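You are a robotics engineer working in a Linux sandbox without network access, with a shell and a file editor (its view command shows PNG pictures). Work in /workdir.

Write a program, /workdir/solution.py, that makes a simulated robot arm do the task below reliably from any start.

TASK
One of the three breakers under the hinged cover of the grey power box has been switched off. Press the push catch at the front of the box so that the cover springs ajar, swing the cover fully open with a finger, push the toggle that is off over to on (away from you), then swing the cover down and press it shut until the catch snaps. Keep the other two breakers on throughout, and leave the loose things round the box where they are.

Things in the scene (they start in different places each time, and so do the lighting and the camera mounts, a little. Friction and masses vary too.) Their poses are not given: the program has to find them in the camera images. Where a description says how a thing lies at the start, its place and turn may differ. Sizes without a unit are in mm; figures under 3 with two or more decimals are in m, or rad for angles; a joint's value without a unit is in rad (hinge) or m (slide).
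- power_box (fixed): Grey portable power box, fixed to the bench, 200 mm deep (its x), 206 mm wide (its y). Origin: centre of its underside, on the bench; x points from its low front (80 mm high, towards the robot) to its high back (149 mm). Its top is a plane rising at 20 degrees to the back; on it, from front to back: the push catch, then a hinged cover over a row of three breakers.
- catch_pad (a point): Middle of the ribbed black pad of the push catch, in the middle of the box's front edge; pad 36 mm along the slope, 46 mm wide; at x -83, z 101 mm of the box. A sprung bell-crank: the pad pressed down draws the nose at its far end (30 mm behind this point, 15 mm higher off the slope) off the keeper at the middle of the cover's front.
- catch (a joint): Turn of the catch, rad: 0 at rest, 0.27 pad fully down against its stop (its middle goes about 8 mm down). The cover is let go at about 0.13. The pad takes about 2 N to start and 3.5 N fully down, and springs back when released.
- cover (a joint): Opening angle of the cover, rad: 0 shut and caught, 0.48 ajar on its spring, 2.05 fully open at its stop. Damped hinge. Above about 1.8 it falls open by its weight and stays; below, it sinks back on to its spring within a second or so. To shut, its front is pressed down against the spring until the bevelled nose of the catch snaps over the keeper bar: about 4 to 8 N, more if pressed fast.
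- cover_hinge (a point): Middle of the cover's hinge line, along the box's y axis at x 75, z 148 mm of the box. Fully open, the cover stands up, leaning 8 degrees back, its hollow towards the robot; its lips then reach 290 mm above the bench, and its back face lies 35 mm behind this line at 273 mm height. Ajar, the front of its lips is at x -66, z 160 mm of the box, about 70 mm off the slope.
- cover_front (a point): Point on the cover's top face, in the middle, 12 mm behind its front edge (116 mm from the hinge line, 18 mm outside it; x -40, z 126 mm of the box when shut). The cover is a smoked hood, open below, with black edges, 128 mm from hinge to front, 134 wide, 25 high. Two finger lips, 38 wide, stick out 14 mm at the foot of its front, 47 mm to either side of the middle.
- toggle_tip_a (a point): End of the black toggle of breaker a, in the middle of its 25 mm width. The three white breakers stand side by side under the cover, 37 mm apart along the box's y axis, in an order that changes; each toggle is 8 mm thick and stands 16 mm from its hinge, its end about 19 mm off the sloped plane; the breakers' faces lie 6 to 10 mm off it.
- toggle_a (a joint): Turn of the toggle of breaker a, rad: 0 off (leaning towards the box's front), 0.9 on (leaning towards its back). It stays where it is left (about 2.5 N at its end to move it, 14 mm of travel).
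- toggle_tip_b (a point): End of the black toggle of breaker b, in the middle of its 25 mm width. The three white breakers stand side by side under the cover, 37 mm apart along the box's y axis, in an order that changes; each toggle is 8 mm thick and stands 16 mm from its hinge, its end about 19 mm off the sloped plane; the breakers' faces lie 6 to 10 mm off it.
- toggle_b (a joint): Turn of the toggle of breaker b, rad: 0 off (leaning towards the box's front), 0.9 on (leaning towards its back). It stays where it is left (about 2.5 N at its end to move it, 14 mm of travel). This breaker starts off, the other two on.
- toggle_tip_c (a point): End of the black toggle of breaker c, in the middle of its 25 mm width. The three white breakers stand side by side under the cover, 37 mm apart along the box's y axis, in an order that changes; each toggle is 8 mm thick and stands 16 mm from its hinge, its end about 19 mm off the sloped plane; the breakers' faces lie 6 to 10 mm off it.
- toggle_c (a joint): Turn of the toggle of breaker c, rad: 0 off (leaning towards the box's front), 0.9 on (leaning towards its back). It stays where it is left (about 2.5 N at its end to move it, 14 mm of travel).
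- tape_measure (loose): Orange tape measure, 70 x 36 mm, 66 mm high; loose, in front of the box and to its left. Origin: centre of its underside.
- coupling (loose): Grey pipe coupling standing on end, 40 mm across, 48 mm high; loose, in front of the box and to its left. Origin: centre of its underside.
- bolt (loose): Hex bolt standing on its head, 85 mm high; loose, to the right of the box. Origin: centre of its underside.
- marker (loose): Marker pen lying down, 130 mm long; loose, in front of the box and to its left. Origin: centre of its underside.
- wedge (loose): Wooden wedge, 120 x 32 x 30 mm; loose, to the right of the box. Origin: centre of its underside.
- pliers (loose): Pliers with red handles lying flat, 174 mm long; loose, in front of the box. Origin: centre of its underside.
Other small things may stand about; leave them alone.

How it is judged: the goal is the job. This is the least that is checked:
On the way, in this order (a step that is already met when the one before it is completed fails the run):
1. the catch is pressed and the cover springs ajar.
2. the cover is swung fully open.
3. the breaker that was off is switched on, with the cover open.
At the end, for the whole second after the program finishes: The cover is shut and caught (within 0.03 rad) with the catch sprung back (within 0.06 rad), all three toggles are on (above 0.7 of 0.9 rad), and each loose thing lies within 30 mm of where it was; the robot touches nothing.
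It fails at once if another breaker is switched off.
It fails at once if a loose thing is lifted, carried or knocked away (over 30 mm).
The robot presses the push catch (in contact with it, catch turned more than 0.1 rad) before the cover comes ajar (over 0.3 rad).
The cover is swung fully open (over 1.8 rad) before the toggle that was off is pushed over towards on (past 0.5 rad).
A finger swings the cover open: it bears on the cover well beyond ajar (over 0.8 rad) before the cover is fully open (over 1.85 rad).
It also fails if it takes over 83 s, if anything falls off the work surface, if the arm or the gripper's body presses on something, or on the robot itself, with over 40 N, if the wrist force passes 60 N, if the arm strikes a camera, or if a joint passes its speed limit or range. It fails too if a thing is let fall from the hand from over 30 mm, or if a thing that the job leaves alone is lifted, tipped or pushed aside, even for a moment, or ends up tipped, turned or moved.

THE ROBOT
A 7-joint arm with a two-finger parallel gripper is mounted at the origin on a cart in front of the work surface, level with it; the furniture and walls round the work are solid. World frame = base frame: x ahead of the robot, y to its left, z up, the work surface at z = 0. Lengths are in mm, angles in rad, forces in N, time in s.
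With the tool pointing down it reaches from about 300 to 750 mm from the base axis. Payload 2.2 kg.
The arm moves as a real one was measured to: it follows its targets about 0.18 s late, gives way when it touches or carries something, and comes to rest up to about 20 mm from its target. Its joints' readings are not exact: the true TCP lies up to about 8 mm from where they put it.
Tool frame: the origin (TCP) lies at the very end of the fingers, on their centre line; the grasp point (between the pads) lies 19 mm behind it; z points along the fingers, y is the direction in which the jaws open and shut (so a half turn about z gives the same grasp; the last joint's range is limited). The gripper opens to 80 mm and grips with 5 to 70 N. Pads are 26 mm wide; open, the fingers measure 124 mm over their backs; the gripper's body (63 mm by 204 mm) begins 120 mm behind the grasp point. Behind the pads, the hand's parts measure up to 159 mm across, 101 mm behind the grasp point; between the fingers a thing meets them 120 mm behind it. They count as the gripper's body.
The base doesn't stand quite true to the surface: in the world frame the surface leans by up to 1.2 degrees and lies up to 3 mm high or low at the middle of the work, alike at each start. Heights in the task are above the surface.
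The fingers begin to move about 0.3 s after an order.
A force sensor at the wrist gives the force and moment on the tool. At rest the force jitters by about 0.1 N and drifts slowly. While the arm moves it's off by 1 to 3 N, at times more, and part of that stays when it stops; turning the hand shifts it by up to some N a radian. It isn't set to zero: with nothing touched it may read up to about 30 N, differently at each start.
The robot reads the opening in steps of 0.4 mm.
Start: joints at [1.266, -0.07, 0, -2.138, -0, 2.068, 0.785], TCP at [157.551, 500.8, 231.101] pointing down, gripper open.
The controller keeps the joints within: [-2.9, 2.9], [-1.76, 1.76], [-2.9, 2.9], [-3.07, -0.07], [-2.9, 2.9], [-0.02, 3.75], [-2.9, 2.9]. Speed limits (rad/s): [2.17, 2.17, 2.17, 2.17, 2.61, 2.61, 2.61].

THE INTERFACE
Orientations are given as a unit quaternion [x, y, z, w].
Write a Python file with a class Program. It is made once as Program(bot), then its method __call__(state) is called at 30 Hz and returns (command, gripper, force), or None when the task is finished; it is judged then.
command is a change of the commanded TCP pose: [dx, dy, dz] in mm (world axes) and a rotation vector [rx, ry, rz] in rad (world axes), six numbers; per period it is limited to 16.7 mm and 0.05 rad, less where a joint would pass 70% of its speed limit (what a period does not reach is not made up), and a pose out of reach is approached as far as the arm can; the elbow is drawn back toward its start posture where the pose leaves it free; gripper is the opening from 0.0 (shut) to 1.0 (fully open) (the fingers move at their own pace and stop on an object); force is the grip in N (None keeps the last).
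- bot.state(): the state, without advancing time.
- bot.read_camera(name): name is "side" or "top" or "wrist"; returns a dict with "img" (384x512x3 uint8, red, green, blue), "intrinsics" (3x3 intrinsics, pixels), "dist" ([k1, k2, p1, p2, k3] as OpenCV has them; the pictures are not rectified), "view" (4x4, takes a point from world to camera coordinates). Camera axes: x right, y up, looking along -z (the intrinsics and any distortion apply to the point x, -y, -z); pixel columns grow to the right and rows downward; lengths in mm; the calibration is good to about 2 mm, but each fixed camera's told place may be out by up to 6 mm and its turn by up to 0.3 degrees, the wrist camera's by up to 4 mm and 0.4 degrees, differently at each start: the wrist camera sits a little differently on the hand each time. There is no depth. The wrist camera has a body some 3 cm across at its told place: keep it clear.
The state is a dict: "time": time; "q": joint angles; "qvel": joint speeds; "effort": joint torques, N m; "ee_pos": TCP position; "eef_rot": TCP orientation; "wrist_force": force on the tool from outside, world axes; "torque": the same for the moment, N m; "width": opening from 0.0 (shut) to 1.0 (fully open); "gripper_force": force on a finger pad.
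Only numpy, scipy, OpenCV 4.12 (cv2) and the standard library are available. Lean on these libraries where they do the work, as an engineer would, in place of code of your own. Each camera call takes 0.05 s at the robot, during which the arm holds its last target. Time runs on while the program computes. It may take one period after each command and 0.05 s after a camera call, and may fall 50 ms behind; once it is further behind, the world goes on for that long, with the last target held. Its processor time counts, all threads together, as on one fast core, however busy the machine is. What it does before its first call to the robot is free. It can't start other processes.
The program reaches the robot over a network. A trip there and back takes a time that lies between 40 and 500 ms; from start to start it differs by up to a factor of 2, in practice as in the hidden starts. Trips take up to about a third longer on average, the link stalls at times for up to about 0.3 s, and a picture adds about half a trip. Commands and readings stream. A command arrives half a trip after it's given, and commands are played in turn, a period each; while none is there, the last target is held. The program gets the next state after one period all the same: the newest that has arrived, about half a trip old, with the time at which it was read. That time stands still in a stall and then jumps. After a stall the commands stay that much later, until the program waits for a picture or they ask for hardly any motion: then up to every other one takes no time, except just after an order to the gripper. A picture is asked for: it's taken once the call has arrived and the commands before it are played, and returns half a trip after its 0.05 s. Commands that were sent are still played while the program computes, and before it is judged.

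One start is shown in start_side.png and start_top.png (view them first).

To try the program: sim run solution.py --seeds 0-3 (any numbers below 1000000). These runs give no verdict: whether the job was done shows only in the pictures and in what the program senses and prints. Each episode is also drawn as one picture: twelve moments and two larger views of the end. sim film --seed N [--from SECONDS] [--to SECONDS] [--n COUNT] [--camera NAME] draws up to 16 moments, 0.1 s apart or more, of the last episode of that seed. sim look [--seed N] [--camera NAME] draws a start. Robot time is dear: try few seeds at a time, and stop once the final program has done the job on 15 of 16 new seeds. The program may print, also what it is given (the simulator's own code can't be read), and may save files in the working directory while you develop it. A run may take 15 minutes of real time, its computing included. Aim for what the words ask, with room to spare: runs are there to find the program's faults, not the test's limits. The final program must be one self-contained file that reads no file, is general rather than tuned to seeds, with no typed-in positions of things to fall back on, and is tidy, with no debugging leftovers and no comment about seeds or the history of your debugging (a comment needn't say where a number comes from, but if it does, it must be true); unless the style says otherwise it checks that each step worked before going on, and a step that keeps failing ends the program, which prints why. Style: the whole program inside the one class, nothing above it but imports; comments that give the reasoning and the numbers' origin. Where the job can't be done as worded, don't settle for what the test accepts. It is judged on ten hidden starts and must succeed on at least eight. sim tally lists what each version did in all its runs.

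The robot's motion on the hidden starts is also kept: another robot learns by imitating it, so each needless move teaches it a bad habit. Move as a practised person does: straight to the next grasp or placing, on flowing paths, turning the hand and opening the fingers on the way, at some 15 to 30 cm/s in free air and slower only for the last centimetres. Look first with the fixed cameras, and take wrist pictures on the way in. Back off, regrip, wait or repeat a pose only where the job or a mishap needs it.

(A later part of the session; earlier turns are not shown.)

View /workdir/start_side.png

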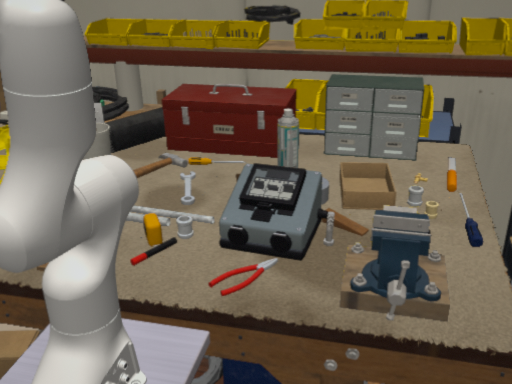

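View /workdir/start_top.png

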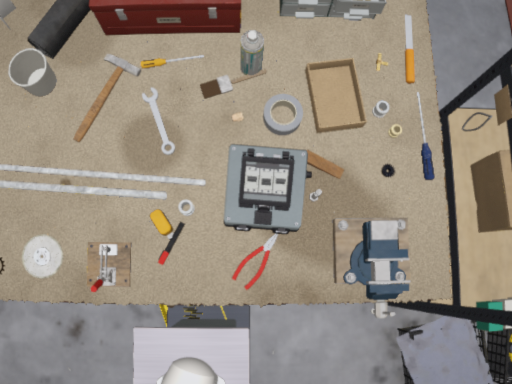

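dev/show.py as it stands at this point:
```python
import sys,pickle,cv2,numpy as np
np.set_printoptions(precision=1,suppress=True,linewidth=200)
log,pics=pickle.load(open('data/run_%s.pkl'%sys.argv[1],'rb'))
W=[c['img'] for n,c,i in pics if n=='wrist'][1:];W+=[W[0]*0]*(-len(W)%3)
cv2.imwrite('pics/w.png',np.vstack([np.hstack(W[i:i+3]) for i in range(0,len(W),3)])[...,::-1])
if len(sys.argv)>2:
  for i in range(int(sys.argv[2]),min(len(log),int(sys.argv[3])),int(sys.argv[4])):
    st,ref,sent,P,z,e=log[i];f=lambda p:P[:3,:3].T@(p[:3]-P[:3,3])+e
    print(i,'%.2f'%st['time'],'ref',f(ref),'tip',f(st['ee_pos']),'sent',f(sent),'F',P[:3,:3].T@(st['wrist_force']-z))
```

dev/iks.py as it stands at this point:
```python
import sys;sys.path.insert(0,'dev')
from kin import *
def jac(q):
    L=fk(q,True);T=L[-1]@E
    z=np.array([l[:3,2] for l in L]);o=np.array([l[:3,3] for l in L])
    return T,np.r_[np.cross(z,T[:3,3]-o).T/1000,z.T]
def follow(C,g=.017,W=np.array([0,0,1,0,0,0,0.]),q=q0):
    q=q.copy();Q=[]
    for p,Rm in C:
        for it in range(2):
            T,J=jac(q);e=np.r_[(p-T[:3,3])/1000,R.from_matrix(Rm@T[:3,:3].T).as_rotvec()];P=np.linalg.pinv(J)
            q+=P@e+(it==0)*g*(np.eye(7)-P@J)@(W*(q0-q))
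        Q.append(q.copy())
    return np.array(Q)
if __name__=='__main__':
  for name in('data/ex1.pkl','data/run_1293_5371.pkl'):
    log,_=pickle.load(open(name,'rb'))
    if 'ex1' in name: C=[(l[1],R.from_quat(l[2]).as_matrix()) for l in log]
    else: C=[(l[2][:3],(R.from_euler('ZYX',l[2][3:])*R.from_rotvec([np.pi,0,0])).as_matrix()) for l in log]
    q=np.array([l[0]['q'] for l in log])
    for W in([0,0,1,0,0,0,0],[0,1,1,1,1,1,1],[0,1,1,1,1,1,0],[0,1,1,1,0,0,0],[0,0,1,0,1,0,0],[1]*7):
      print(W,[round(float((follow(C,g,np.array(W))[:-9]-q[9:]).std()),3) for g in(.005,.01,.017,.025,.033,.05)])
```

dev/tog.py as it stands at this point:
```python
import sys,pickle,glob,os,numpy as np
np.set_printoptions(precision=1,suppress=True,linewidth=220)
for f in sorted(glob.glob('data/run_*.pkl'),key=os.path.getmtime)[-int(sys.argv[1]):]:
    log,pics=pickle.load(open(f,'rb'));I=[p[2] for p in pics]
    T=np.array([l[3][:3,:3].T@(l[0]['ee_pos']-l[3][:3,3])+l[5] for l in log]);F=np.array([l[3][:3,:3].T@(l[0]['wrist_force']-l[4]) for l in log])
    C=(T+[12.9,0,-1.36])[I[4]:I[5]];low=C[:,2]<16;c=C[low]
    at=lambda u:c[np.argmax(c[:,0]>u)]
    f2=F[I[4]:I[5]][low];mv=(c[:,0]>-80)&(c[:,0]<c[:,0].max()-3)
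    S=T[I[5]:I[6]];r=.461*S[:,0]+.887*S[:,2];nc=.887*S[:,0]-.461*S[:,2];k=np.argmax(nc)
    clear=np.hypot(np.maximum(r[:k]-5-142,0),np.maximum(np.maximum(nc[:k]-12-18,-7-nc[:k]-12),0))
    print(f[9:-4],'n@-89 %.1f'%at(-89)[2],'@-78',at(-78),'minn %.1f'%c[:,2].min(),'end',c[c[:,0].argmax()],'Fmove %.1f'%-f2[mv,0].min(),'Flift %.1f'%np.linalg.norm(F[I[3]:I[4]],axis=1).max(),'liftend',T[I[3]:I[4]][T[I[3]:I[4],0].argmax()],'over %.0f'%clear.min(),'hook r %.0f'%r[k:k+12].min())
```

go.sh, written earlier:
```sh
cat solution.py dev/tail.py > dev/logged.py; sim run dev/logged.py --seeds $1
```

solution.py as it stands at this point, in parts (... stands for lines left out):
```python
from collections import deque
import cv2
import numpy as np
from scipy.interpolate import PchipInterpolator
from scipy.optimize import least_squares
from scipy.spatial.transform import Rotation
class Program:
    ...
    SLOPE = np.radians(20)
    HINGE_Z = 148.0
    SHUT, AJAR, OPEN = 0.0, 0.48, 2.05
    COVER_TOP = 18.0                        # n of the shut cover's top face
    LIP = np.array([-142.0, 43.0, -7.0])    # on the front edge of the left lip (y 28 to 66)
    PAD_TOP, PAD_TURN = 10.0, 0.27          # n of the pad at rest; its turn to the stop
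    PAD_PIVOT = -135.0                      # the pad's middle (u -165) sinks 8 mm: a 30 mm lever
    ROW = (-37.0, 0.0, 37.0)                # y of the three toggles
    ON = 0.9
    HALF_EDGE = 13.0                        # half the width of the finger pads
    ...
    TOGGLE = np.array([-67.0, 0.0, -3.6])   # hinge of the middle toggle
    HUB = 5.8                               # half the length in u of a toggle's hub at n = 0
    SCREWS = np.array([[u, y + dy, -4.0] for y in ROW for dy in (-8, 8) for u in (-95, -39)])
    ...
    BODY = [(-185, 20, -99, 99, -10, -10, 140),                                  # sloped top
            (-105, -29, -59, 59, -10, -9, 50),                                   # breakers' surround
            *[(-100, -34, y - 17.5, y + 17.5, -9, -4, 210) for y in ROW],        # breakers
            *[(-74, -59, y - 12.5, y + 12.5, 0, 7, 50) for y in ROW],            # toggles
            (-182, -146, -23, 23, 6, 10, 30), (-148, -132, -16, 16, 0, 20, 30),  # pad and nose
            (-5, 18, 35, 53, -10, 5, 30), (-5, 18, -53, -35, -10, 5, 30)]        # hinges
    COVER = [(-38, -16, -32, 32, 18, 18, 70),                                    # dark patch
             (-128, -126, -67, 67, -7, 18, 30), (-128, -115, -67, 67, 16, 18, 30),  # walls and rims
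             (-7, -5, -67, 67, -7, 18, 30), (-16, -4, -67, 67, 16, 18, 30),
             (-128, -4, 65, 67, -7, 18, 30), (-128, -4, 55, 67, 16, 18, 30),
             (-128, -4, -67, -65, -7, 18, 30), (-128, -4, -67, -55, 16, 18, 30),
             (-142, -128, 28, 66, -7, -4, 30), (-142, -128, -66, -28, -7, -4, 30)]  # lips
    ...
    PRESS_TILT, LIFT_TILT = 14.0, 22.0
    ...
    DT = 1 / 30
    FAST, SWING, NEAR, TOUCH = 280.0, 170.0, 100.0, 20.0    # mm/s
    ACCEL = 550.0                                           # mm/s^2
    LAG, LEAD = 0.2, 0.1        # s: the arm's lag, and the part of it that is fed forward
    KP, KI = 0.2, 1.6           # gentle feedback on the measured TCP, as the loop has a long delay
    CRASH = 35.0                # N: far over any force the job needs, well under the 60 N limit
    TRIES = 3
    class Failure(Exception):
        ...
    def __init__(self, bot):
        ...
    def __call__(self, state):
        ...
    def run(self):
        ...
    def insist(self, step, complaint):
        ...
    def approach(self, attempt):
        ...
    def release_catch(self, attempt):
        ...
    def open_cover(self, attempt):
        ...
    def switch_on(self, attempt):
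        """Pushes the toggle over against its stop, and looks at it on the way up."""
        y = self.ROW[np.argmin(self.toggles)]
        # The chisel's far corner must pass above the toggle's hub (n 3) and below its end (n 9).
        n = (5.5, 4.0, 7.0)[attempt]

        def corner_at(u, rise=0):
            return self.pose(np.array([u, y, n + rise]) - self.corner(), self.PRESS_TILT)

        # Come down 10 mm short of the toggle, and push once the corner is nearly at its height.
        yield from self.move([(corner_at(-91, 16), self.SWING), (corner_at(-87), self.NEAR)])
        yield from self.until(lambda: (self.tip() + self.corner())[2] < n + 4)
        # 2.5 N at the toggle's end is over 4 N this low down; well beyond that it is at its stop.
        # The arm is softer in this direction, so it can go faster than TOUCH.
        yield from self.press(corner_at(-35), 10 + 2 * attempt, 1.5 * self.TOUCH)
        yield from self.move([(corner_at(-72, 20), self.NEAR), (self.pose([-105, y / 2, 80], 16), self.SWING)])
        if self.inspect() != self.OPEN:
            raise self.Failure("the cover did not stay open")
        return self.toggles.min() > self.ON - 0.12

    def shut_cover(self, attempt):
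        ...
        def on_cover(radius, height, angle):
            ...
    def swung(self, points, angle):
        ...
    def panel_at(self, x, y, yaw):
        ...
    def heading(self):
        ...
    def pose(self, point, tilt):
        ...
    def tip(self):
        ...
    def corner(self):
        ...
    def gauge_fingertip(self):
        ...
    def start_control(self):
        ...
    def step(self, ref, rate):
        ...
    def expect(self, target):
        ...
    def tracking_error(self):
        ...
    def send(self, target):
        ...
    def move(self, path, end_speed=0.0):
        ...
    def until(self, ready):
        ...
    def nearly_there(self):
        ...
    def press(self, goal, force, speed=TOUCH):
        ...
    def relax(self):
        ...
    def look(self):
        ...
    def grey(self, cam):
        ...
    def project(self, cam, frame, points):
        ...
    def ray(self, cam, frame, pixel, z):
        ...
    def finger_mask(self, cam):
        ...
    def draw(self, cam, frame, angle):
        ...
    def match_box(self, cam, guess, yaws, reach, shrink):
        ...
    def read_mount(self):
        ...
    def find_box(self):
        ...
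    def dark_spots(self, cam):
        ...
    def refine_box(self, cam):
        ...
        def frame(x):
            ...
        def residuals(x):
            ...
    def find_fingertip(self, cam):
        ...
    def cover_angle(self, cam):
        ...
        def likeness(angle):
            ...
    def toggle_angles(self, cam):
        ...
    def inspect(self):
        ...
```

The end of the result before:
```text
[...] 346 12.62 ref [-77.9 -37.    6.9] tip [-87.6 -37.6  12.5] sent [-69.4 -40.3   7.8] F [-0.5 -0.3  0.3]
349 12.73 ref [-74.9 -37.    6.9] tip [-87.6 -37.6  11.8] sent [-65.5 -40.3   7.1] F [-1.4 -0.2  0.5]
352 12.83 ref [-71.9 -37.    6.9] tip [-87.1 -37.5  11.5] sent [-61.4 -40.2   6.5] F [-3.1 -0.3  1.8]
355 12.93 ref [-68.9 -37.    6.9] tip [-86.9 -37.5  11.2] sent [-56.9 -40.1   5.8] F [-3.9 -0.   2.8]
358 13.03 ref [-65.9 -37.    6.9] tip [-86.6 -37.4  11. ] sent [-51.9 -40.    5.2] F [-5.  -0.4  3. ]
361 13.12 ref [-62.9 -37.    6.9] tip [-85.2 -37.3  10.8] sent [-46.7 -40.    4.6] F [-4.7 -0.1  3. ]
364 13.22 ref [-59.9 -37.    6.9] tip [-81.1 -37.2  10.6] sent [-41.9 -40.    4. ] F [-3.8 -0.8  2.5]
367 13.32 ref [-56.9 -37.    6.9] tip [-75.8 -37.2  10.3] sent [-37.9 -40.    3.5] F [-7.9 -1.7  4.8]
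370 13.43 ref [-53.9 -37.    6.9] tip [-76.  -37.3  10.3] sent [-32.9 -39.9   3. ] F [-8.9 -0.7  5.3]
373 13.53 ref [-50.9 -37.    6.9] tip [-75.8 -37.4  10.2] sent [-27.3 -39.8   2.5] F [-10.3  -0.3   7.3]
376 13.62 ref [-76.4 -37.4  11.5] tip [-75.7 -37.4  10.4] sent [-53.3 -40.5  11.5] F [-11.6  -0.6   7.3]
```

```bash
cd /workdir; python3 dev/show.py 1594_5131 400 475 3; cat > dev/id2.py <<'E'
import sys,glob;sys.path.insert(0,'dev')
from iks import *
from scipy.signal import savgol_filter
np.set_printoptions(precision=1)
def data(f,d):
    log,pics=pickle.load(open(f,'rb'));t=np.array([l[0]['time'] for l in log]);v=np.array([l[0]['qvel'] for l in log])
    a=savgol_filter(v,7,2,deriv=1,delta=1/30,axis=0);A=[];Y=[];V=[]
    for i in range(110,len(log)-4):
        st=log[i][0]
        if abs(t[i+3]-t[i-12]-.5)>.03 or np.linalg.norm(st['wrist_force']-log[i][4])>2.6: continue
        J=jac(st['q'])[1];s=log[i-d][2]
        e=np.r_[s[:3]-st['ee_pos'],200*(R.from_euler('ZYX',s[3:])*R.from_rotvec([np.pi,0,0])*R.from_quat(st['eef_rot']).inv()).as_rotvec()]
        J=J*np.array([1,1,1,.2,.2,.2])[:,None];sg=np.tanh(v[i]/.01)
        A.append(np.c_[J*v[i],J*a[i],J*sg,J]);Y.append(e)
    return np.array(A),np.array(Y)
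for f in sorted(glob.glob('data/run_*.pkl')):
    B=[]
    for d in(2,3,4,5,6):
        A,Y=data(f,d);x=np.linalg.lstsq(A.reshape(-1,28),Y.ravel(),rcond=None)[0];B.append(((A@x-Y)[:,:3].std(),d,x))
    r,d,x=min(B,key=lambda b:b[0]);print(f,len(Y),round(r,2),d);print(x.reshape(4,7))
E
python3 dev/id2.py
```

```text
400 14.95 ref [-106.4   -0.1   61.9] tip [-109.9    2.1   83.1] sent [-109.5   -2.5   47.6] F [ 0.3 -0.1 -1.4]
403 15.05 ref [-106.3   -0.    46.1] tip [-111.8    2.4   81.3] sent [-106.5   -2.9   28.6] F [0.7 0.1 0. ]
406 15.15 ref [-105.    -0.    30.1] tip [-114.5    2.2   75.1] sent [-102.7   -3.3   14.9] F [ 0.   0.5 -0.2]
409 15.22 ref [-103.5    0.    18.6] tip [-116.     1.7   67.4] sent [-99.6  -3.5   7.7] F [ 0.5  0.2 -0.3]
412 15.34 ref [-101.3    0.     9.8] tip [-117.4    0.3   46.9] sent [-95.7  -3.3   2.1] F [-0.1 -0.2 -0.6]
415 15.45 ref [-100.     0.     5.7] tip [-116.2   -1.3   28.5] sent [-93.8  -2.9   3.3] F [-0.3  0.9 -2.2]
418 15.55 ref [-99.9   0.    5.4] tip [-114.    -2.4   15.9] sent [-92.4  -2.3   5.4] F [ 0.1 -0.3 -1.5]
421 15.65 ref [-98.9   0.    5.4] tip [-110.6   -3.     7.8] sent [-86.9  -1.7   5.8] F [-0.1 -0.7 -1.6]
424 15.75 ref [-95.9  -0.    5.4] tip [-107.2   -3.1    4. ] sent [-83.1  -1.1   6.6] F [ 0.2 -0.1 -2.2]
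427 15.85 ref [-92.9   0.    5.4] tip [-103.2   -3.     4.2] sent [-80.1  -0.6   7.3] F [ 0.1  0.5 -1.1]
430 15.95 ref [-89.9  -0.    5.4] tip [-98.9  -2.7   5.8] sent [-77.2  -0.2   7.2] F [-0.5 -0.5 -1.1]
433 16.05 ref [-86.9   0.    5.4] tip [-93.3  -2.3   7.8] sent [-74.7   0.1   6.5] F [-0.2 -0.5 -0.4]
436 16.16 ref [-83.9  -0.    5.4] tip [-88.8  -1.7   9.3] sent [-72.4   0.3   5.6] F [-1.9 -0.6 -1. ]
439 16.25 ref [-80.9   0.    5.4] tip [-88.8  -1.5   9.1] sent [-69.3   0.5   4.9] F [-2.6 -0.7 -0.1]
442 16.35 ref [-77.9  -0.    5.4] tip [-88.7  -1.4   8.9] sent [-65.7   0.7   4.4] F [-3.5 -1.3  0.3]
445 16.45 ref [-74.9   0.    5.4] tip [-88.5  -1.3   8.6] sent [-61.8   0.9   3.9] F [-3.9 -1.1  1.5]
448 16.55 ref [-71.9  -0.    5.4] tip [-88.4  -1.3   8.3] sent [-57.5   1.1   3.5] F [-5.4 -0.7  2.2]
451 16.65 ref [-68.9   0.    5.4] tip [-88.2  -1.1   8. ] sent [-52.8   1.3   3.1] F [-6.5 -1.1  3.2]
454 16.75 ref [-65.9  -0.    5.4] tip [-87.   -0.9   8. ] sent [-47.8   1.4   2.7] F [-6.6 -0.8  2.7]
457 16.85 ref [-62.9   0.    5.4] tip [-82.5  -0.6   8.2] sent [-43.2   1.5   2.2] F [-4.7 -1.1  2. ]
460 16.95 ref [-59.9  -0.    5.4] tip [-77.   -0.5   8.2] sent [-39.4   1.5   1.8] F [-8.8 -1.8  5.7]
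463 17.05 ref [-56.9   0.    5.4] tip [-77.1  -0.5   8.2] sent [-34.8   1.6   1.4] F [-9.6 -1.9  5.3]
466 17.16 ref [-53.9  -0.    5.4] tip [-76.9  -0.6   8.1] sent [-29.5   1.7   0.9] F [-11.2  -2.5   8. ]
469 17.25 ref [-50.9   0.    5.4] tip [-76.8  -0.6   8.3] sent [-23.7   1.8   0.4] F [-12.2  -2.4   7.6]
472 17.35 ref [-77.2  -0.6   9.4] tip [-76.6  -0.7   8.2] sent [-50.3   0.7   9.1] F [-14.2  -2.5   9.4]
data/run_1242_5257.pkl 252 5.93 6
[[147.4 183.  136.8 196.8 209.4 224.8 178.9]
 [ 17.3  22.9  14.2  15.8  11.7  16.7   9.9]
 [  3.4   6.5   2.9   8.8  14.4  10.1  22.4]
 [-48.   -1.3  44.1   2.5  -4.1 -10.2  -2.8]]
data/run_1293_5371.pkl 271 4.3 6
[[132.9 162.2  96.5 172.9 121.1 191.4 140. ]
 [ 14.9  20.4   9.8  13.8   9.3  16.5  11.4]
 [  1.3   8.3   5.8   8.8  16.3  10.3  22.6]
 [ -1.3   1.9  -1.9   7.2  -6.8  -8.5   2.2]]
data/run_1304_5463.pkl 239 4.36 6
[[105.5 159.7 216.8 171.3 123.7 214.2 149.9]
 [ 12.   19.4  16.8  12.8   8.9  15.5  15.3]
 [  1.9   9.7  -1.1   7.8  11.6   1.5  19. ]
 [ -5.1   0.4   1.    6.4  -3.8 -10.1  -1.1]]
data/run_1327_5317.pkl 252 5.44 6
[[ 91.1 160.7  96.4 165.5 196.3 204.1 135.9]
 [  4.2  17.2   6.7   9.8   9.1   9.4  -0.2]
 [ -1.4   4.7  -0.4   4.8   4.7  -1.7  14.4]
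 [-52.    2.   48.6   7.3  -3.3 -10.8  -0.4]]
data/run_1337_5199.pkl 297 4.05 6
[[ 91.5 135.   95.7 140.4 148.2 164.6 122.2]
 [  9.6  15.3   8.   11.6   8.8  14.3   5.8]
 [  1.6   7.5   1.8   8.1   8.2   5.6  17.6]
 [-20.    3.8  17.   12.7  -2.6 -11.6  -2.7]]
data/run_1358_5060.pkl 278 4.09 6
[[101.6 149.6  85.9 159.1 120.  186.4 122. ]
 [ 11.5  17.2  10.6  12.7   7.4  16.2   8.7]
 [  1.6   9.5   3.9   9.3  10.    6.2  19.1]
 [-12.    1.6   8.    8.3  -3.1  -9.8  -1.1]]
data/run_1594_5131.pkl 294 5.07 6
[[113.7 162.3 113.7 164.7 128.  201.7 122.9]
 [  9.3  17.5   4.2  13.4   7.7  15.3   3.4]
 [  1.8   7.1   3.6   7.9  13.    3.   20.6]
 [ -3.3   3.6   0.7  11.5  -5.9 -11.9   2.5]]
data/run_1610_5096.pkl 255 5.31 6
[[102.9 150.4  93.5 160.6 163.  191.7 139. ]
 [ 12.   19.8  12.   12.1   8.5  15.9   9.8]
 [  2.1   8.9   2.7   8.9   8.    4.5  18.2]
 [-54.4  -0.9  50.6   5.1  -4.5 -10.   -1.4]]
```

```bash
cd /workdir; python3 - <<'E'
s=open('solution.py').read()
s=s.replace("n = (5.5, 4.0, 7.0)[attempt]","n = (-5.0, 2.0, 7.0)[attempt]").replace("[(corner_at(-91, 16), self.SWING), (corner_at(-87), self.NEAR)]","[(corner_at(-78, 30), self.SWING), (corner_at(-81,20), 40), (corner_at(-84), 15)]").replace("[2] < n + 4)","[2] < 2)")
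open('dev/low.py','w').write(s+open('dev/tail.py').read())
E
sim run dev/low.py --seeds 4 | grep -v refine; python3 dev/show.py 1304_5463 300 440 3
```

```text
seed 4: ran (26.9 s, 0.1 s of it while the program computed)
  peaks (forces smoothed over 0.04 s; joint_speed as a share of its limit): {'wrist_N': 21.5, 'joint_speed': 0.48}
  printed:
        find_box None  [ 594.42 -233.8   148.    -12.5 ]
        find_fingertip True  [ 0.84  0.8  -0.08]
        toggle_angles [0.9 0.  0.9]  
    6.2 170 press True tip [-178.39    2.07    3.87] F [-4.09  0.3  13.72]
        gauge_fingertip None  [ 0.44  0.84 -0.92]
        cover_angle 0.48  
        toggle_angles [ 0.9  -0.02  0.9 ]  
        cover_angle 2.05  
    13.9 386 press True tip [-83.63  -0.64   0.57] F [-10.92  -0.42  10.04]
        toggle_angles [0.9  0.54 0.88]  
        cover_angle 2.05  
    Try 1 failed: the toggles are not all on
    18.9 529 press True tip [-79.46  -0.82   4.  ] F [-13.43  -2.14   6.39]
        toggle_angles [0.9  0.92 0.88]  
        cover_angle 2.05  
    24.5 691 press True tip [-110.68    0.24   18.95] F [-7.46  2.94 19.1 ]
        toggle_angles [0.9  0.9  0.88]  
        cover_angle 0.0  
    Done: all three breakers are on and the cover is shut.
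    key 1304_5463 q4min -2.77 q4max -1.67 q6max 2.96
seed 4 drawn, picture: /workdir/pics/film_22_4.png
1 run
300 11.08 ref [-91.   -0.   26.1] tip [-100.     4.9   65.7] sent [-90.5  -2.6  27.6] F [1.1 0.  1.6]
303 11.18 ref [-92.1  -0.   22.2] tip [-98.7   2.8  48.9] sent [-90.3  -2.7  24.4] F [ 1.  -1.4 -0.6]
306 11.28 ref [-93.3   0.   18.4] tip [-100.2    1.5   34.2] sent [-89.7  -2.8  20.4] F [ 0.4 -0.8 -0.9]
309 11.38 ref [-94.2  -0.   15.3] tip [-101.4    0.9   26.5] sent [-88.3  -2.8  18.8] F [-0.3 -0.1 -0.6]
312 11.48 ref [-94.6  -0.   13.7] tip [-101.     0.6   23. ] sent [-87.2  -2.8  17.9] F [ 0.6 -0.1 -0.7]
315 11.57 ref [-94.9  -0.   12.3] tip [-99.9   0.5  22.1] sent [-86.6  -2.9  15.8] F [ 0.3 -0.6 -0.5]
318 11.68 ref [-95.2  -0.   10.8] tip [-98.4   0.6  21.6] sent [-86.4  -3.   13.6] F [ 0.7 -0.4 -0.1]
321 11.78 ref [-95.5  -0.    9.3] tip [-97.3   0.7  21.1] sent [-86.4  -3.1  10.9] F [ 0.7 -0.3 -0.2]
324 11.88 ref [-95.7  -0.    7.9] tip [-96.4   0.7  19.9] sent [-86.7  -3.2   8.1] F [ 0.5 -0.9  0.4]
327 11.98 ref [-96.   -0.    6.4] tip [-96.    0.7  17.8] sent [-86.9  -3.3   5.5] F [ 0.8 -0.3  0.2]
330 12.08 ref [-96.2  -0.    4.9] tip [-96.1   0.5  15.1] sent [-87.   -3.4   3.2] F [ 0.9 -0.5 -0.2]
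333 12.18 ref [-96.3  -0.    3.4] tip [-96.4   0.4  12.2] sent [-87.1  -3.4   1.2] F [ 0.8 -0.1  0.1]
336 12.28 ref [-96.5  -0.    1.9] tip [-96.6   0.2   9.5] sent [-87.1  -3.4  -0.7] F [ 0.8 -0.3 -0.1]
339 12.38 ref [-96.6  -0.    0.4] tip [-96.9   0.1   6.7] sent [-87.2  -3.4  -2.4] F [ 0.9 -0.6  0.8]
342 12.48 ref [-96.8  -0.   -1.1] tip [-97.    0.    4.5] sent [-87.2  -3.4  -4. ] F [ 0.3 -0.3 -0.2]
345 12.58 ref [-96.8  -0.   -2.3] tip [-96.9  -0.    2.7] sent [-87.2  -3.4  -4.8] F [ 0.5 -0.4 -0.1]
348 12.68 ref [-96.9  -0.   -3.1] tip [-96.9  -0.    1.2] sent [-87.2  -3.4  -5.5] F [ 0.7 -0.1  0.4]
351 12.78 ref [-96.9   0.   -3.6] tip [-96.7  -0.1   0.4] sent [-87.2  -3.4  -5.5] F [-0.3 -0.3  3.6]
354 12.88 ref [-93.9   0.   -3.6] tip [-96.6  -0.1   0.4] sent [-81.3  -3.4  -6. ] F [-0.6 -0.2  3.2]
357 12.97 ref [-90.9   0.   -3.6] tip [-96.6  -0.1   0.4] sent [-78.3  -3.3  -6.5] F [-0.6 -0.4  3.4]
360 13.08 ref [-87.9   0.   -3.6] tip [-95.7  -0.1   0.5] sent [-75.2  -3.3  -7.1] F [-1.5 -0.1  3. ]
363 13.18 ref [-84.9   0.   -3.6] tip [-93.5  -0.3   0.4] sent [-72.   -3.3  -7.8] F [-1.4 -0.2  3.4]
366 13.28 ref [-81.9   0.   -3.6] tip [-90.9  -0.5   0.1] sent [-68.8  -3.2  -8.4] F [-4.1  0.3  6.4]
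369 13.38 ref [-78.9  -0.   -3.6] tip [-90.9  -0.4   0.2] sent [-65.1  -3.1  -9. ] F [-5.1  0.1  6. ]
372 13.48 ref [-75.9   0.   -3.6] tip [-90.8  -0.5   0.1] sent [-61.   -3.   -9.6] F [-6.6 -0.1  8.4]
375 13.58 ref [-72.9   0.   -3.6] tip [-90.7  -0.5   0.1] sent [-56.6  -2.9 -10.2] F [-7.5 -0.1  8.2]
378 13.68 ref [-69.9   0.   -3.6] tip [-90.5  -0.5   0.2] sent [-51.6  -2.8 -10.8] F [-9.   0.1  9.5]
381 13.78 ref [-66.9   0.   -3.6] tip [-89.4  -0.5   0.4] sent [-46.3  -2.8 -11.4] F [-9.2 -0.5  9. ]
384 13.88 ref [-63.9   0.   -3.6] tip [-84.4  -0.6   0.4] sent [-41.7  -2.7 -12.1] F [-9.2 -0.9 11.3]
387 13.98 ref [-83.7  -0.6   1.9] tip [-83.6  -0.6   0.6] sent [-59.8  -3.2  -2.3] F [-11.7  -1.1  11.3]
390 14.08 ref [-84.   -0.3   8. ] tip [-83.4  -0.7   0.7] sent [-71.   -3.1  12.1] F [-13.3  -0.9  13.1]
393 14.18 ref [-85.2   0.   17.9] tip [-83.6  -0.8   0.8] sent [-76.1  -2.9  25. ] F [-10.2   0.   10.2]
396 14.28 ref [-87.8   0.3  31.4] tip [-84.   -0.9   1.6] sent [-81.1  -2.6  43.6] F [-5.  -0.4  2.4]
399 14.38 ref [-91.9   0.5  47.6] tip [-83.2  -1.    4.1] sent [-86.9  -2.5  60.4] F [-3.  -0.5 -1. ]
402 14.47 ref [-97.2   0.4  62.8] tip [-82.1  -1.1  10.8] sent [-93.2  -2.6  73.1] F [-1.  -0.9 -1. ]
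405 14.58 ref [-101.7    0.2   73.4] tip [-78.7  -2.2  25.4] sent [-98.   -2.4  78.4] F [ 1.2 -0.6  0.1]
408 14.68 ref [-104.4    0.    78.8] tip [-76.8  -3.1  42.5] sent [-101.5   -1.7   78.2] F [ 0.7 -0.2  0. ]
411 14.78 ref [-104.5    0.1   79.9] tip [-79.8  -3.3  61.8] sent [-101.    -1.    74.1] F [ 0.8 -1.2 -0.4]
414 15.07 ref [-101.9    0.1   76.5] tip [-98.    0.3  75.5] sent [-95.3  -1.6  66.7] F [-0.2 -0.3 -1. ]
417 15.18 ref [-96.7   0.1  68.2] tip [-101.1    1.    73.8] sent [-87.7  -2.   53.9] F [-0.  -0.6 -1.4]
420 15.28 ref [-91.2   0.   54.3] tip [-101.6    1.1   73.3] sent [-83.8  -2.2  36. ] F [ 1.1 -0.7 -0.5]
423 15.38 ref [-89.8   0.   41.2] tip [-101.7    1.9   70.4] sent [-85.9  -2.6  27.8] F [ 0.2 -0.  -0. ]
426 15.47 ref [-90.9   0.   33.5] tip [-99.6   2.7  63.3] sent [-87.   -3.1  25.6] F [ 0.2 -0.2 -0.2]
429 15.58 ref [-92.   -0.   29.5] tip [-96.4   2.4  49.2] sent [-87.2  -3.6  22.9] F [ 1.  -0.3 -0.7]
432 15.68 ref [-93.2   0.   25.7] tip [-96.2   1.2  35.2] sent [-87.7  -3.7  19. ] F [ 0.8 -0.8 -1.4]
435 15.78 ref [-94.2  -0.   22.3] tip [-97.3   0.2  26.5] sent [-87.5  -3.6  17.5] F [ 0.6 -0.8 -1.4]
438 15.88 ref [-94.6  -0.   20.6] tip [-97.8  -0.4  21.6] sent [-86.9  -3.4  18.2] F [ 0.9 -1.  -1.1]
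```

```bash
cd /workdir; python3 dev/show.py 1304_5463 440 532 3;python3 dev/show.py 1337_5199 310 392 3; python3 dev/show.py 1358_5060 300 376 3;python3 dev/show.py 1293_5371 295 372 3
```

```text
440 15.95 ref [-94.8  -0.   19.7] tip [-97.7  -0.7  20.3] sent [-86.7  -3.2  17.7] F [ 0.5 -0.5 -1.6]
443 15.98 ref [-95.1  -0.   18.3] tip [-97.6  -0.8  19.8] sent [-86.9  -3.2  16.4] F [ 0.2 -0.5 -1.5]
446 16.14 ref [-95.4  -0.   16.8] tip [-96.9  -0.7  19.7] sent [-86.9  -3.   14.8] F [ 0.1 -0.6 -0.9]
449 16.24 ref [-95.7  -0.   15.3] tip [-96.1  -0.6  20. ] sent [-87.1  -2.9  13.1] F [-0.  -0.5 -0.8]
452 16.34 ref [-95.9  -0.   13.9] tip [-95.9  -0.5  20. ] sent [-87.3  -2.9  11.1] F [ 0.  -0.9 -1. ]
455 16.45 ref [-96.1  -0.   12.4] tip [-96.   -0.2  19.5] sent [-87.5  -2.9   9. ] F [ 0.4 -0.4 -0.7]
458 16.55 ref [-96.3  -0.   10.9] tip [-96.1  -0.1  18.3] sent [-87.6  -2.9   6.9] F [ 0.5 -0.6 -1. ]
461 16.65 ref [-96.4  -0.    9.4] tip [-96.3  -0.   16.5] sent [-87.7  -2.9   4.9] F [ 0.8 -0.3 -1.2]
464 16.74 ref [-96.6  -0.    7.9] tip [-96.7   0.   14.6] sent [-87.7  -2.9   3.1] F [ 0.6 -0.4 -1.2]
467 16.84 ref [-96.7  -0.    6.4] tip [-97.    0.1  12.4] sent [-87.7  -2.9   1.2] F [ 0.1 -0.5 -0.8]
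470 16.95 ref [-96.8  -0.    5. ] tip [-97.4   0.1  10. ] sent [-87.5  -2.9   0.4] F [ 0.5 -0.4 -0.7]
473 17.05 ref [-96.9  -0.    4.1] tip [-97.6   0.1   8. ] sent [-87.4  -2.9  -0.3] F [ 0.8 -0.  -0.8]
476 17.15 ref [-96.9  -0.    3.5] tip [-97.6   0.    6.1] sent [-87.3  -2.9  -0.5] F [ 0.4 -0.5 -0.8]
479 17.25 ref [-96.9   0.    3.4] tip [-97.5   0.    4.5] sent [-87.2  -2.9  -0.1] F [ 0.9 -0.8 -1.2]
482 17.34 ref [-96.9   0.    3.4] tip [-97.4   0.1   3.4] sent [-87.1  -3.    0.1] F [ 0.5 -0.1 -0.9]
485 17.45 ref [-93.9   0.    3.4] tip [-97.2   0.1   2.7] sent [-81.1  -3.    0.4] F [ 0.8 -0.2 -1.2]
488 17.54 ref [-90.9   0.    3.4] tip [-96.9   0.1   2.5] sent [-78.1  -3.    0.6] F [ 0.7 -0.2 -1. ]
491 17.64 ref [-87.9   0.    3.4] tip [-95.5   0.1   2.9] sent [-75.   -3.    0.7] F [ 0.3 -0.7 -1.2]
494 17.75 ref [-84.9   0.    3.4] tip [-91.2  -0.1   3.6] sent [-72.2  -3.    0.6] F [ 1.1 -0.6 -0.9]
497 17.85 ref [-81.9   0.    3.4] tip [-86.9  -0.3   3.9] sent [-69.7  -2.9   0.4] F [ 0.3 -0.4 -0.6]
500 17.95 ref [-78.9   0.    3.4] tip [-83.1  -0.6   3.8] sent [-67.2  -2.8   0.3] F [ 0.1 -0.1 -0.5]
503 18.05 ref [-75.9   0.    3.4] tip [-82.8  -0.6   3. ] sent [-64.3  -2.7   0.4] F [-2.6 -0.7  2.7]
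506 18.15 ref [-72.9   0.    3.4] tip [-82.8  -0.6   3.2] sent [-60.8  -2.6   0.5] F [-2.6 -0.8  0.9]
509 18.25 ref [-69.9   0.    3.4] tip [-82.7  -0.6   3.1] sent [-56.9  -2.5   0.5] F [-4.2 -1.2  2.1]
512 18.34 ref [-66.9   0.    3.4] tip [-82.6  -0.6   3.2] sent [-52.7  -2.4   0.6] F [-4.6 -1.4  1.9]
515 18.45 ref [-63.9   0.    3.4] tip [-82.5  -0.6   3.3] sent [-48.2  -2.3   0.6] F [-6.6 -1.3  2.8]
518 18.55 ref [-60.9   0.    3.4] tip [-82.   -0.6   3.4] sent [-43.1  -2.2   0.6] F [-7.7 -1.8  3.4]
521 18.65 ref [-57.9   0.    3.4] tip [-81.2  -0.7   3.6] sent [-37.7  -2.1   0.5] F [-9.  -1.8  4.3]
524 18.75 ref [-54.9   0.    3.4] tip [-79.7  -0.7   3.9] sent [-32.2  -2.    0.4] F [-11.   -2.2   5.9]
527 18.85 ref [-51.9   0.    3.4] tip [-79.6  -0.8   4. ] sent [-26.1  -1.8   0.2] F [-12.2  -1.9   5.2]
530 18.94 ref [-79.8  -0.8   5.3] tip [-79.4  -0.9   4. ] sent [-52.   -2.6   5.2] F [-13.6  -2.4   6.6]
310 11.25 ref [-102.   -37.    13.9] tip [-112.6  -31.6   53.1] sent [-98.6 -38.   11.4] F [0.1 0.7 0.5]
313 11.34 ref [-100.3  -37.     8.1] tip [-114.8  -32.    37.5] sent [-96.2 -38.7  11. ] F [ 0.3  0.1 -0.2]
316 11.44 ref [-99.9 -37.    6.9] tip [-115.1  -32.4   24.7] sent [-94.5 -39.4  13.3] F [-0.3  0.4 -0.4]
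319 11.55 ref [-99.9 -37.    6.9] tip [-112.3  -32.7   15.9] sent [-92.8 -40.1  13.6] F [ 0.6  0.  -0.2]
322 11.64 ref [-99.9 -37.    6.9] tip [-109.1  -33.3   12.3] sent [-91.6 -40.6  13.7] F [ 0.8  0.1 -0.5]
325 11.75 ref [-99.9 -37.    6.9] tip [-104.7  -34.8   12.1] sent [-91.4 -40.8  13.3] F [ 0.8  0.1 -0.5]
328 11.85 ref [-99.9 -37.    6.9] tip [-101.1  -36.4   13.7] sent [-91.8 -40.7  12.1] F [ 0.7  0.3 -0.2]
331 11.95 ref [-99.9 -37.    6.9] tip [-98.8 -37.5  14.9] sent [-92.4 -40.4  10.6] F [ 1.1  0.5 -0.1]
334 12.04 ref [-99.9 -37.    6.9] tip [-97.9 -38.   15.3] sent [-93.  -40.1   9.1] F [0.4 0.1 0.3]
337 12.15 ref [-99.9 -37.    6.9] tip [-98.1 -37.9  15. ] sent [-93.4 -39.9   7.7] F [0.5 0.1 0.4]
340 12.25 ref [-99.9 -37.    6.9] tip [-98.8 -37.5  14. ] sent [-93.6 -39.8   6.6] F [ 0.8 -0.   0.3]
343 12.33 ref [-99.9 -37.    6.9] tip [-99.7 -37.1  12.8] sent [-93.5 -39.9   5.8] F [ 0.9 -0.1  0.2]
346 12.45 ref [-98.9 -37.    6.9] tip [-100.9  -36.5   11.1] sent [-89.2 -40.    5.4] F [0.7 0.  0.1]
349 12.53 ref [-95.9 -37.    6.9] tip [-101.7  -36.2   10.1] sent [-85.7 -40.2   5. ] F [0.4 0.3 0.3]
352 12.64 ref [-92.9 -37.    6.9] tip [-102.5  -35.9    9. ] sent [-82.1 -40.5   4.9] F [ 0.9 -0.1 -0.2]
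355 12.74 ref [-89.9 -37.    6.9] tip [-101.4  -35.9    8.6] sent [-78.3 -40.7   4.7] F [0.  0.2 0. ]
358 12.84 ref [-86.9 -37.    6.9] tip [-97.4 -36.2   8.6] sent [-75.1 -40.8   4.5] F [0.4 0.3 0.4]
361 12.94 ref [-83.9 -37.    6.9] tip [-92.7 -36.7   8.4] sent [-72.1 -40.8   4.2] F [ 1.2  0.5 -0.1]
364 13.04 ref [-80.9 -37.    6.9] tip [-88.8 -37.    7.9] sent [-69.3 -40.7   4.1] F [-2.9  0.5  3.3]
367 13.14 ref [-77.9 -37.    6.9] tip [-89.1 -37.2   7. ] sent [-65.8 -40.7   4.2] F [-3.3  0.7  2.9]
370 13.24 ref [-74.9 -37.    6.9] tip [-88.9 -37.2   6.9] sent [-61.8 -40.6   4.3] F [-4.4  0.3  3.4]
373 13.35 ref [-71.9 -37.    6.9] tip [-88.5 -37.1   7.1] sent [-57.5 -40.6   4.3] F [-5.1  0.1  4.1]
376 13.45 ref [-68.9 -37.    6.9] tip [-87.4 -37.2   7.7] sent [-53.  -40.6   4.1] F [-5.9  0.2  5.2]
379 13.54 ref [-65.9 -37.    6.9] tip [-84.4 -37.3   8.8] sent [-48.5 -40.5   3.7] F [-5.2  0.1  3.4]
382 13.64 ref [-62.9 -37.    6.9] tip [-78.7 -37.4   9.5] sent [-44.8 -40.4   3.1] F [-3.5 -0.2  2.8]
385 13.75 ref [-59.9 -37.    6.9] tip [-77.2 -37.7   9. ] sent [-40.8 -40.4   2.8] F [-8.4  0.4  9.1]
388 13.84 ref [-56.9 -37.    6.9] tip [-77.1 -37.5   9.3] sent [-36.  -40.3   2.3] F [-8.9 -0.8  5.6]
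391 13.94 ref [-77.1 -37.5   9.5] tip [-77.  -37.5   9.2] sent [-46.1 -40.7   5.9] F [-10.9  -0.3   8.5]
300 10.93 ref [-108.3  -36.6   43.2] tip [-106.5  -30.1   80.8] sent [-110.6  -35.7   35.1] F [ 0.5 -0.2  1. ]
303 11.03 ref [-108.   -36.9   31.9] tip [-109.8  -28.8   73.6] sent [-109.2  -37.2   28.9] F [-0.2  0.1  1.8]
306 11.12 ref [-107.8  -37.1   25.7] tip [-112.3  -29.5   59.9] sent [-108.   -38.3   26.1] F [ 0.6 -0.1  0.6]
309 11.22 ref [-107.5  -37.1   20.7] tip [-115.1  -29.9   43.6] sent [-106.1  -39.3   21.2] F [0.3 0.3 0. ]
312 11.32 ref [-106.8  -37.    15.9] tip [-117.6  -29.9   31. ] sent [-102.5  -40.4   16.7] F [ 0.1  0.9 -0.5]
315 11.43 ref [-104.8  -37.    11.7] tip [-117.8  -30.7   24.3] sent [-97.6 -41.4  14.7] F [ 0.1 -0.  -0.6]
318 11.53 ref [-102.8  -37.     9.8] tip [-115.8  -32.    21.3] sent [-94.7 -42.1  14.2] F [ 0.1 -0.4 -0.1]
321 11.62 ref [-100.8  -37.     8.4] tip [-112.1  -33.3   19.4] sent [-91.9 -42.5  12.6] F [-0.  -0.3  0.1]
324 11.72 ref [-98.7 -37.    7.2] tip [-107.8  -34.6   18.1] sent [-89.6 -42.7  11.1] F [ 0.5 -0.5  0.4]
327 11.82 ref [-96.3 -37.    6.9] tip [-103.3  -35.8   16.9] sent [-87.3 -42.7  10.8] F [ 0.5 -0.1  0.6]
330 11.93 ref [-93.8 -37.    6.9] tip [-100.2  -36.6   15.6] sent [-85.2 -42.6   9.6] F [ 0.7 -0.2  0.6]
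333 12.03 ref [-91.3 -37.    6.9] tip [-97.7 -37.   14.1] sent [-82.9 -42.5   8.6] F [ 0.7 -0.4  0.2]
336 12.12 ref [-88.8 -37.    6.9] tip [-95.6 -37.2  13. ] sent [-80.4 -42.4   7.7] F [0.5 0.1 0.2]
339 12.22 ref [-86.3 -37.    6.9] tip [-93.1 -37.4  11.9] sent [-77.8 -42.3   7. ] F [0.3 0.3 1.1]
342 12.32 ref [-83.8 -37.    6.9] tip [-90.9 -37.4  11. ] sent [-75.2 -42.2   6.5] F [ 0.3 -0.3  0.3]
345 12.43 ref [-81.3 -37.    6.9] tip [-88.1 -37.4  10.1] sent [-72.7 -42.2   6.1] F [ 0.2 -0.1  1.2]
348 12.52 ref [-78.8 -37.    6.9] tip [-87.4 -37.6   9.2] sent [-69.9 -42.1   5.9] F [-2.8  0.9  3.5]
351 12.62 ref [-76.3 -37.    6.9] tip [-87.3 -37.8   8.6] sent [-66.6 -41.9   5.7] F [-3.6  0.8  3.8]
354 12.72 ref [-73.8 -37.    6.9] tip [-87.3 -37.8   8.5] sent [-62.9 -41.8   5.5] F [-4.6  0.6  4. ]
357 12.82 ref [-71.3 -37.    6.9] tip [-86.7 -37.7   8.7] sent [-59.  -41.7   5.2] F [-5.5  0.6  4.8]
360 12.93 ref [-68.8 -37.    6.9] tip [-85.2 -37.8   9.4] sent [-55.  -41.5   4.8] F [-4.8  0.2  4.4]
363 13.03 ref [-66.3 -37.    6.9] tip [-81.1 -37.9   9.9] sent [-51.4 -41.4   4.2] F [-4.6  0.1  4.4]
366 13.12 ref [-63.8 -37.    6.9] tip [-76.  -37.9  10. ] sent [-48.5 -41.2   3.6] F [-6.6 -0.7  5.2]
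369 13.22 ref [-61.3 -37.    6.9] tip [-76.  -38.1   9.8] sent [-44.9 -41.    3.2] F [-7.5  0.1  7.6]
372 13.32 ref [-58.8 -37.    6.9] tip [-75.9 -38.    9.9] sent [-40.7 -40.9   2.7] F [-8.5  0.2  6.9]
375 13.43 ref [-76.5 -38.   11. ] tip [-75.8 -38.    9.9] sent [-59.2 -42.   10.7] F [-9.7 -0.2  7.3]
295 10.93 ref [-108.2   37.6   67.7] tip [-103.5   40.2   85.3] sent [-110.6   39.3   61.4] F [ 0.3 -0.3 -0.2]
298 11.03 ref [-108.8   37.3   52.7] tip [-104.4   41.    84.5] sent [-110.2   38.4   41.9] F [ 0.4 -0.5  0.2]
301 11.13 ref [-108.5   37.1   38.2] tip [-107.1   43.    81.1] sent [-108.9   37.3   31.9] F [-0.1 -0.3  1. ]
304 11.23 ref [-107.9   37.    29.1] tip [-110.    43.1   71.9] sent [-107.8   36.2   27.9] F [0.  0.7 1.1]
307 11.33 ref [-107.7   37.    24. ] tip [-112.3   41.8   56.9] sent [-106.9   35.5   24.1] F [-0.3 -0.1  0.2]
310 11.43 ref [-107.3   37.    19. ] tip [-114.2   41.5   42.2] sent [-104.9   35.    19.2] F [-0.1 -1.1 -2. ]
313 11.53 ref [-106.2   37.    14.2] tip [-116.8   41.7   29.8] sent [-100.8   34.2   14.8] F [-0.1 -0.1 -0.9]
316 11.63 ref [-104.    37.    10.9] tip [-117.5   41.4   24.2] sent [-96.5  33.5  14.3] F [-0.2 -0.3  0.1]
319 11.74 ref [-102.2   37.     9.3] tip [-115.5   40.7   21.3] sent [-93.2  33.   13. ] F [-0.1 -0.9 -0.2]
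322 11.83 ref [-100.1   37.     8. ] tip [-112.3   40.1   19.5] sent [-90.2  32.5  11.5] F [-0.3 -0.2 -0.4]
325 11.93 ref [-97.9  37.    6.9] tip [-108.1   39.4   18.1] sent [-87.7  32.3   9.9] F [ 0.8 -0.4 -0.3]
328 12.03 ref [-95.4  37.    6.9] tip [-104.4   38.5   17.1] sent [-85.   32.1   9.7] F [-0.1 -0.6 -0.4]
331 12.13 ref [-92.9  37.    6.9] tip [-100.7   37.8   15.7] sent [-82.7  32.1   8.5] F [ 0.1 -0.1 -0.4]
334 12.23 ref [-90.4  37.    6.9] tip [-98.   37.3  14.3] sent [-80.4  32.2   7.5] F [0.2 0.1 0. ]
337 12.34 ref [-87.9  37.    6.9] tip [-95.2  36.8  13.1] sent [-77.8  32.3   6.5] F [0.3 0.2 0. ]
340 12.44 ref [-85.4  37.    6.9] tip [-92.8  36.7  12. ] sent [-75.1  32.4   5.8] F [ 0.1  0.5 -0.1]
343 12.53 ref [-82.9  37.    6.9] tip [-90.7  36.7  11.1] sent [-72.5  32.5   5.3] F [ 0.4  0.6 -0.1]
346 12.63 ref [-80.4  37.    6.9] tip [-88.3  36.6  10.1] sent [-69.8  32.5   4.9] F [-1.7  0.3  1.7]
349 12.73 ref [-77.9  37.    6.9] tip [-88.3  36.6   9.2] sent [-66.7  32.6   4.7] F [-3.1  0.1  2. ]
352 12.83 ref [-75.4  37.    6.9] tip [-88.1  36.5   8.7] sent [-63.2  32.7   4.5] F [-4.1  0.6  3.2]
355 12.93 ref [-72.9  37.    6.9] tip [-87.9  36.4   8.5] sent [-59.3  32.8   4.3] F [-5.7  0.7  4. ]
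358 13.04 ref [-70.4  37.    6.9] tip [-87.5  36.4   8.5] sent [-55.1  32.9   4.1] F [-6.9  0.5  5.5]
361 13.13 ref [-67.9  37.    6.9] tip [-86.2  36.3   8.9] sent [-50.7  33.    3.7] F [-6.6  0.5  4.7]
364 13.23 ref [-65.4  37.    6.9] tip [-81.5  36.1   9.2] sent [-47.   33.2   3.3] F [-5.   0.2  3.2]
367 13.33 ref [-62.9  37.    6.9] tip [-75.9  36.1   9.2] sent [-44.   33.3   2.9] F [-11.9  -1.1   6.7]
370 13.43 ref [-76.9  36.1  10.1] tip [-76.1  36.1   9.1] sent [-59.7  32.8   9.8] F [-11.1  -0.3   7.2]
```

```bash
cd /workdir; python3 - <<'E'
s=open('solution.py').read()
s=s.replace("n = (5.5, 4.0, 7.0)[attempt]","n = (5.0, 3.5, 6.5)[attempt]")
s=s.replace('''        # Come down 10 mm short of the toggle, and push once the corner is nearly at its height.
        yield from self.move([(corner_at(-91, 16), self.SWING), (corner_at(-87), self.NEAR)])
        yield from self.until(lambda: (self.tip() + self.corner())[2] < n + 4)
''','''        # Come down 8 mm short of the toggle, and push once the corner is nearly at its height.
        # The arm rebounds by some 5 mm after a fast stop, so the last stretch is slow.
        yield from self.move([(corner_at(-86, 13), self.SWING), (corner_at(-86), 1.25 * self.TOUCH)], self.TOUCH)
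        yield from self.until(lambda: (self.tip() + self.corner())[2] < n + 4)
''').replace("corner_at(-35)","corner_at(-40)")
open('solution.py','w').write(s)
E
sh dev/go.sh 4-9 | grep -e seed -e peaks -e Try -e Stop -e Done -e False -e key | grep -v drawn; python3 dev/tog.py 6
```

```text
seed 4: ran (21.97 s, 0.1 s of it while the program computed)
  peaks (forces smoothed over 0.04 s; joint_speed as a share of its limit): {'wrist_N': 21.51, 'joint_speed': 0.48}
    Done: all three breakers are on and the cover is shut.
    key 1304_5463 q4min -2.77 q4max -1.66 q6max 2.96
seed 5: ran (21.66 s, 0.1 s of it while the program computed)
  peaks (forces smoothed over 0.04 s; joint_speed as a share of its limit): {'wrist_N': 21.58, 'joint_speed': 0.49}
    Done: all three breakers are on and the cover is shut.
    key 1327_5317 q4min -2.67 q4max -1.50 q6max 2.95
seed 6: ran (22.85 s, 0.05 s of it while the program computed)
  peaks (forces smoothed over 0.04 s; joint_speed as a share of its limit): {'wrist_N': 19.3, 'joint_speed': 0.45}
    14.5 403 press False tip [-77.54 -38.19   6.96] F [-10.43  -0.21   5.43]
    Done: all three breakers are on and the cover is shut.
    key 1610_5096 q4min -2.70 q4max -1.60 q6max 2.89
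seed 7: ran (22.38 s, 0.1 s of it while the program computed)
  peaks (forces smoothed over 0.04 s; joint_speed as a share of its limit): {'wrist_N': 22.27, 'joint_speed': 0.46}
    14.1 387 press False tip [-78.29  -1.14   6.66] F [-10.17  -1.05   5.17]
    Done: all three breakers are on and the cover is shut.
    key 1594_5131 q4min -2.88 q4max -1.81 q6max 2.97
seed 8: ran (22.42 s, 0.06 s of it while the program computed)
  peaks (forces smoothed over 0.04 s; joint_speed as a share of its limit): {'wrist_N': 19.96, 'joint_speed': 0.43}
    14.0 386 press False tip [-77.04  -1.98   7.17] F [-10.58   0.02   5.59]
    Done: all three breakers are on and the cover is shut.
    key 1393_5347 q4min -2.71 q4max -1.69 q6max 2.81
seed 9: ran (21.65 s, 0.1 s of it while the program computed)
  peaks (forces smoothed over 0.04 s; joint_speed as a share of its limit): {'wrist_N': 21.17, 'joint_speed': 0.38}
    Done: all three breakers are on and the cover is shut.
    key 1293_5275 q4min -2.76 q4max -1.81 q6max 2.79
1304_5463 n@-89 15.4 @-78 [-77.3  -0.3   6.7] minn 4.9 end [-64.4  -0.9   7.3] Fmove 5.6 Flift 8.6 liftend [33.5 40.7 82.7] over 3 hook r 97
1610_5096 n@-89 15.7 @-78 [-77.5 -37.3   5.3] minn 3.7 end [-64.1 -38.3   5.8] Fmove 5.5 Flift 7.4 liftend [33.2 42.1 83.3] over 3 hook r 99
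1594_5131 n@-89 9.9 @-78 [-77.3  -0.5   3.7] minn 2.5 end [-64.1  -1.4  14.5] Fmove 5.7 Flift 11.7 liftend [34.3 43.  82.9] over 5 hook r 97
1327_5317 n@-89 15.9 @-78 [-77.2  -0.1   6.7] minn 5.3 end [-64.4  -0.6   8.1] Fmove 6.9 Flift 9.1 liftend [33.7 41.1 82.6] over 5 hook r 96
1393_5347 n@-89 11.2 @-78 [-77.7  -1.3   4.6] minn 3.5 end [-63.5  -2.    6. ] Fmove 6.1 Flift 6.8 liftend [33.  41.  84.2] over 6 hook r 97
1293_5275 n@-89 15.9 @-78 [-78.  -37.1   6.6] minn 5.1 end [-63.2 -38.3   7.3] Fmove 6.9 Flift 7.4 liftend [31.6 41.  85.8] over 4 hook r 98
```

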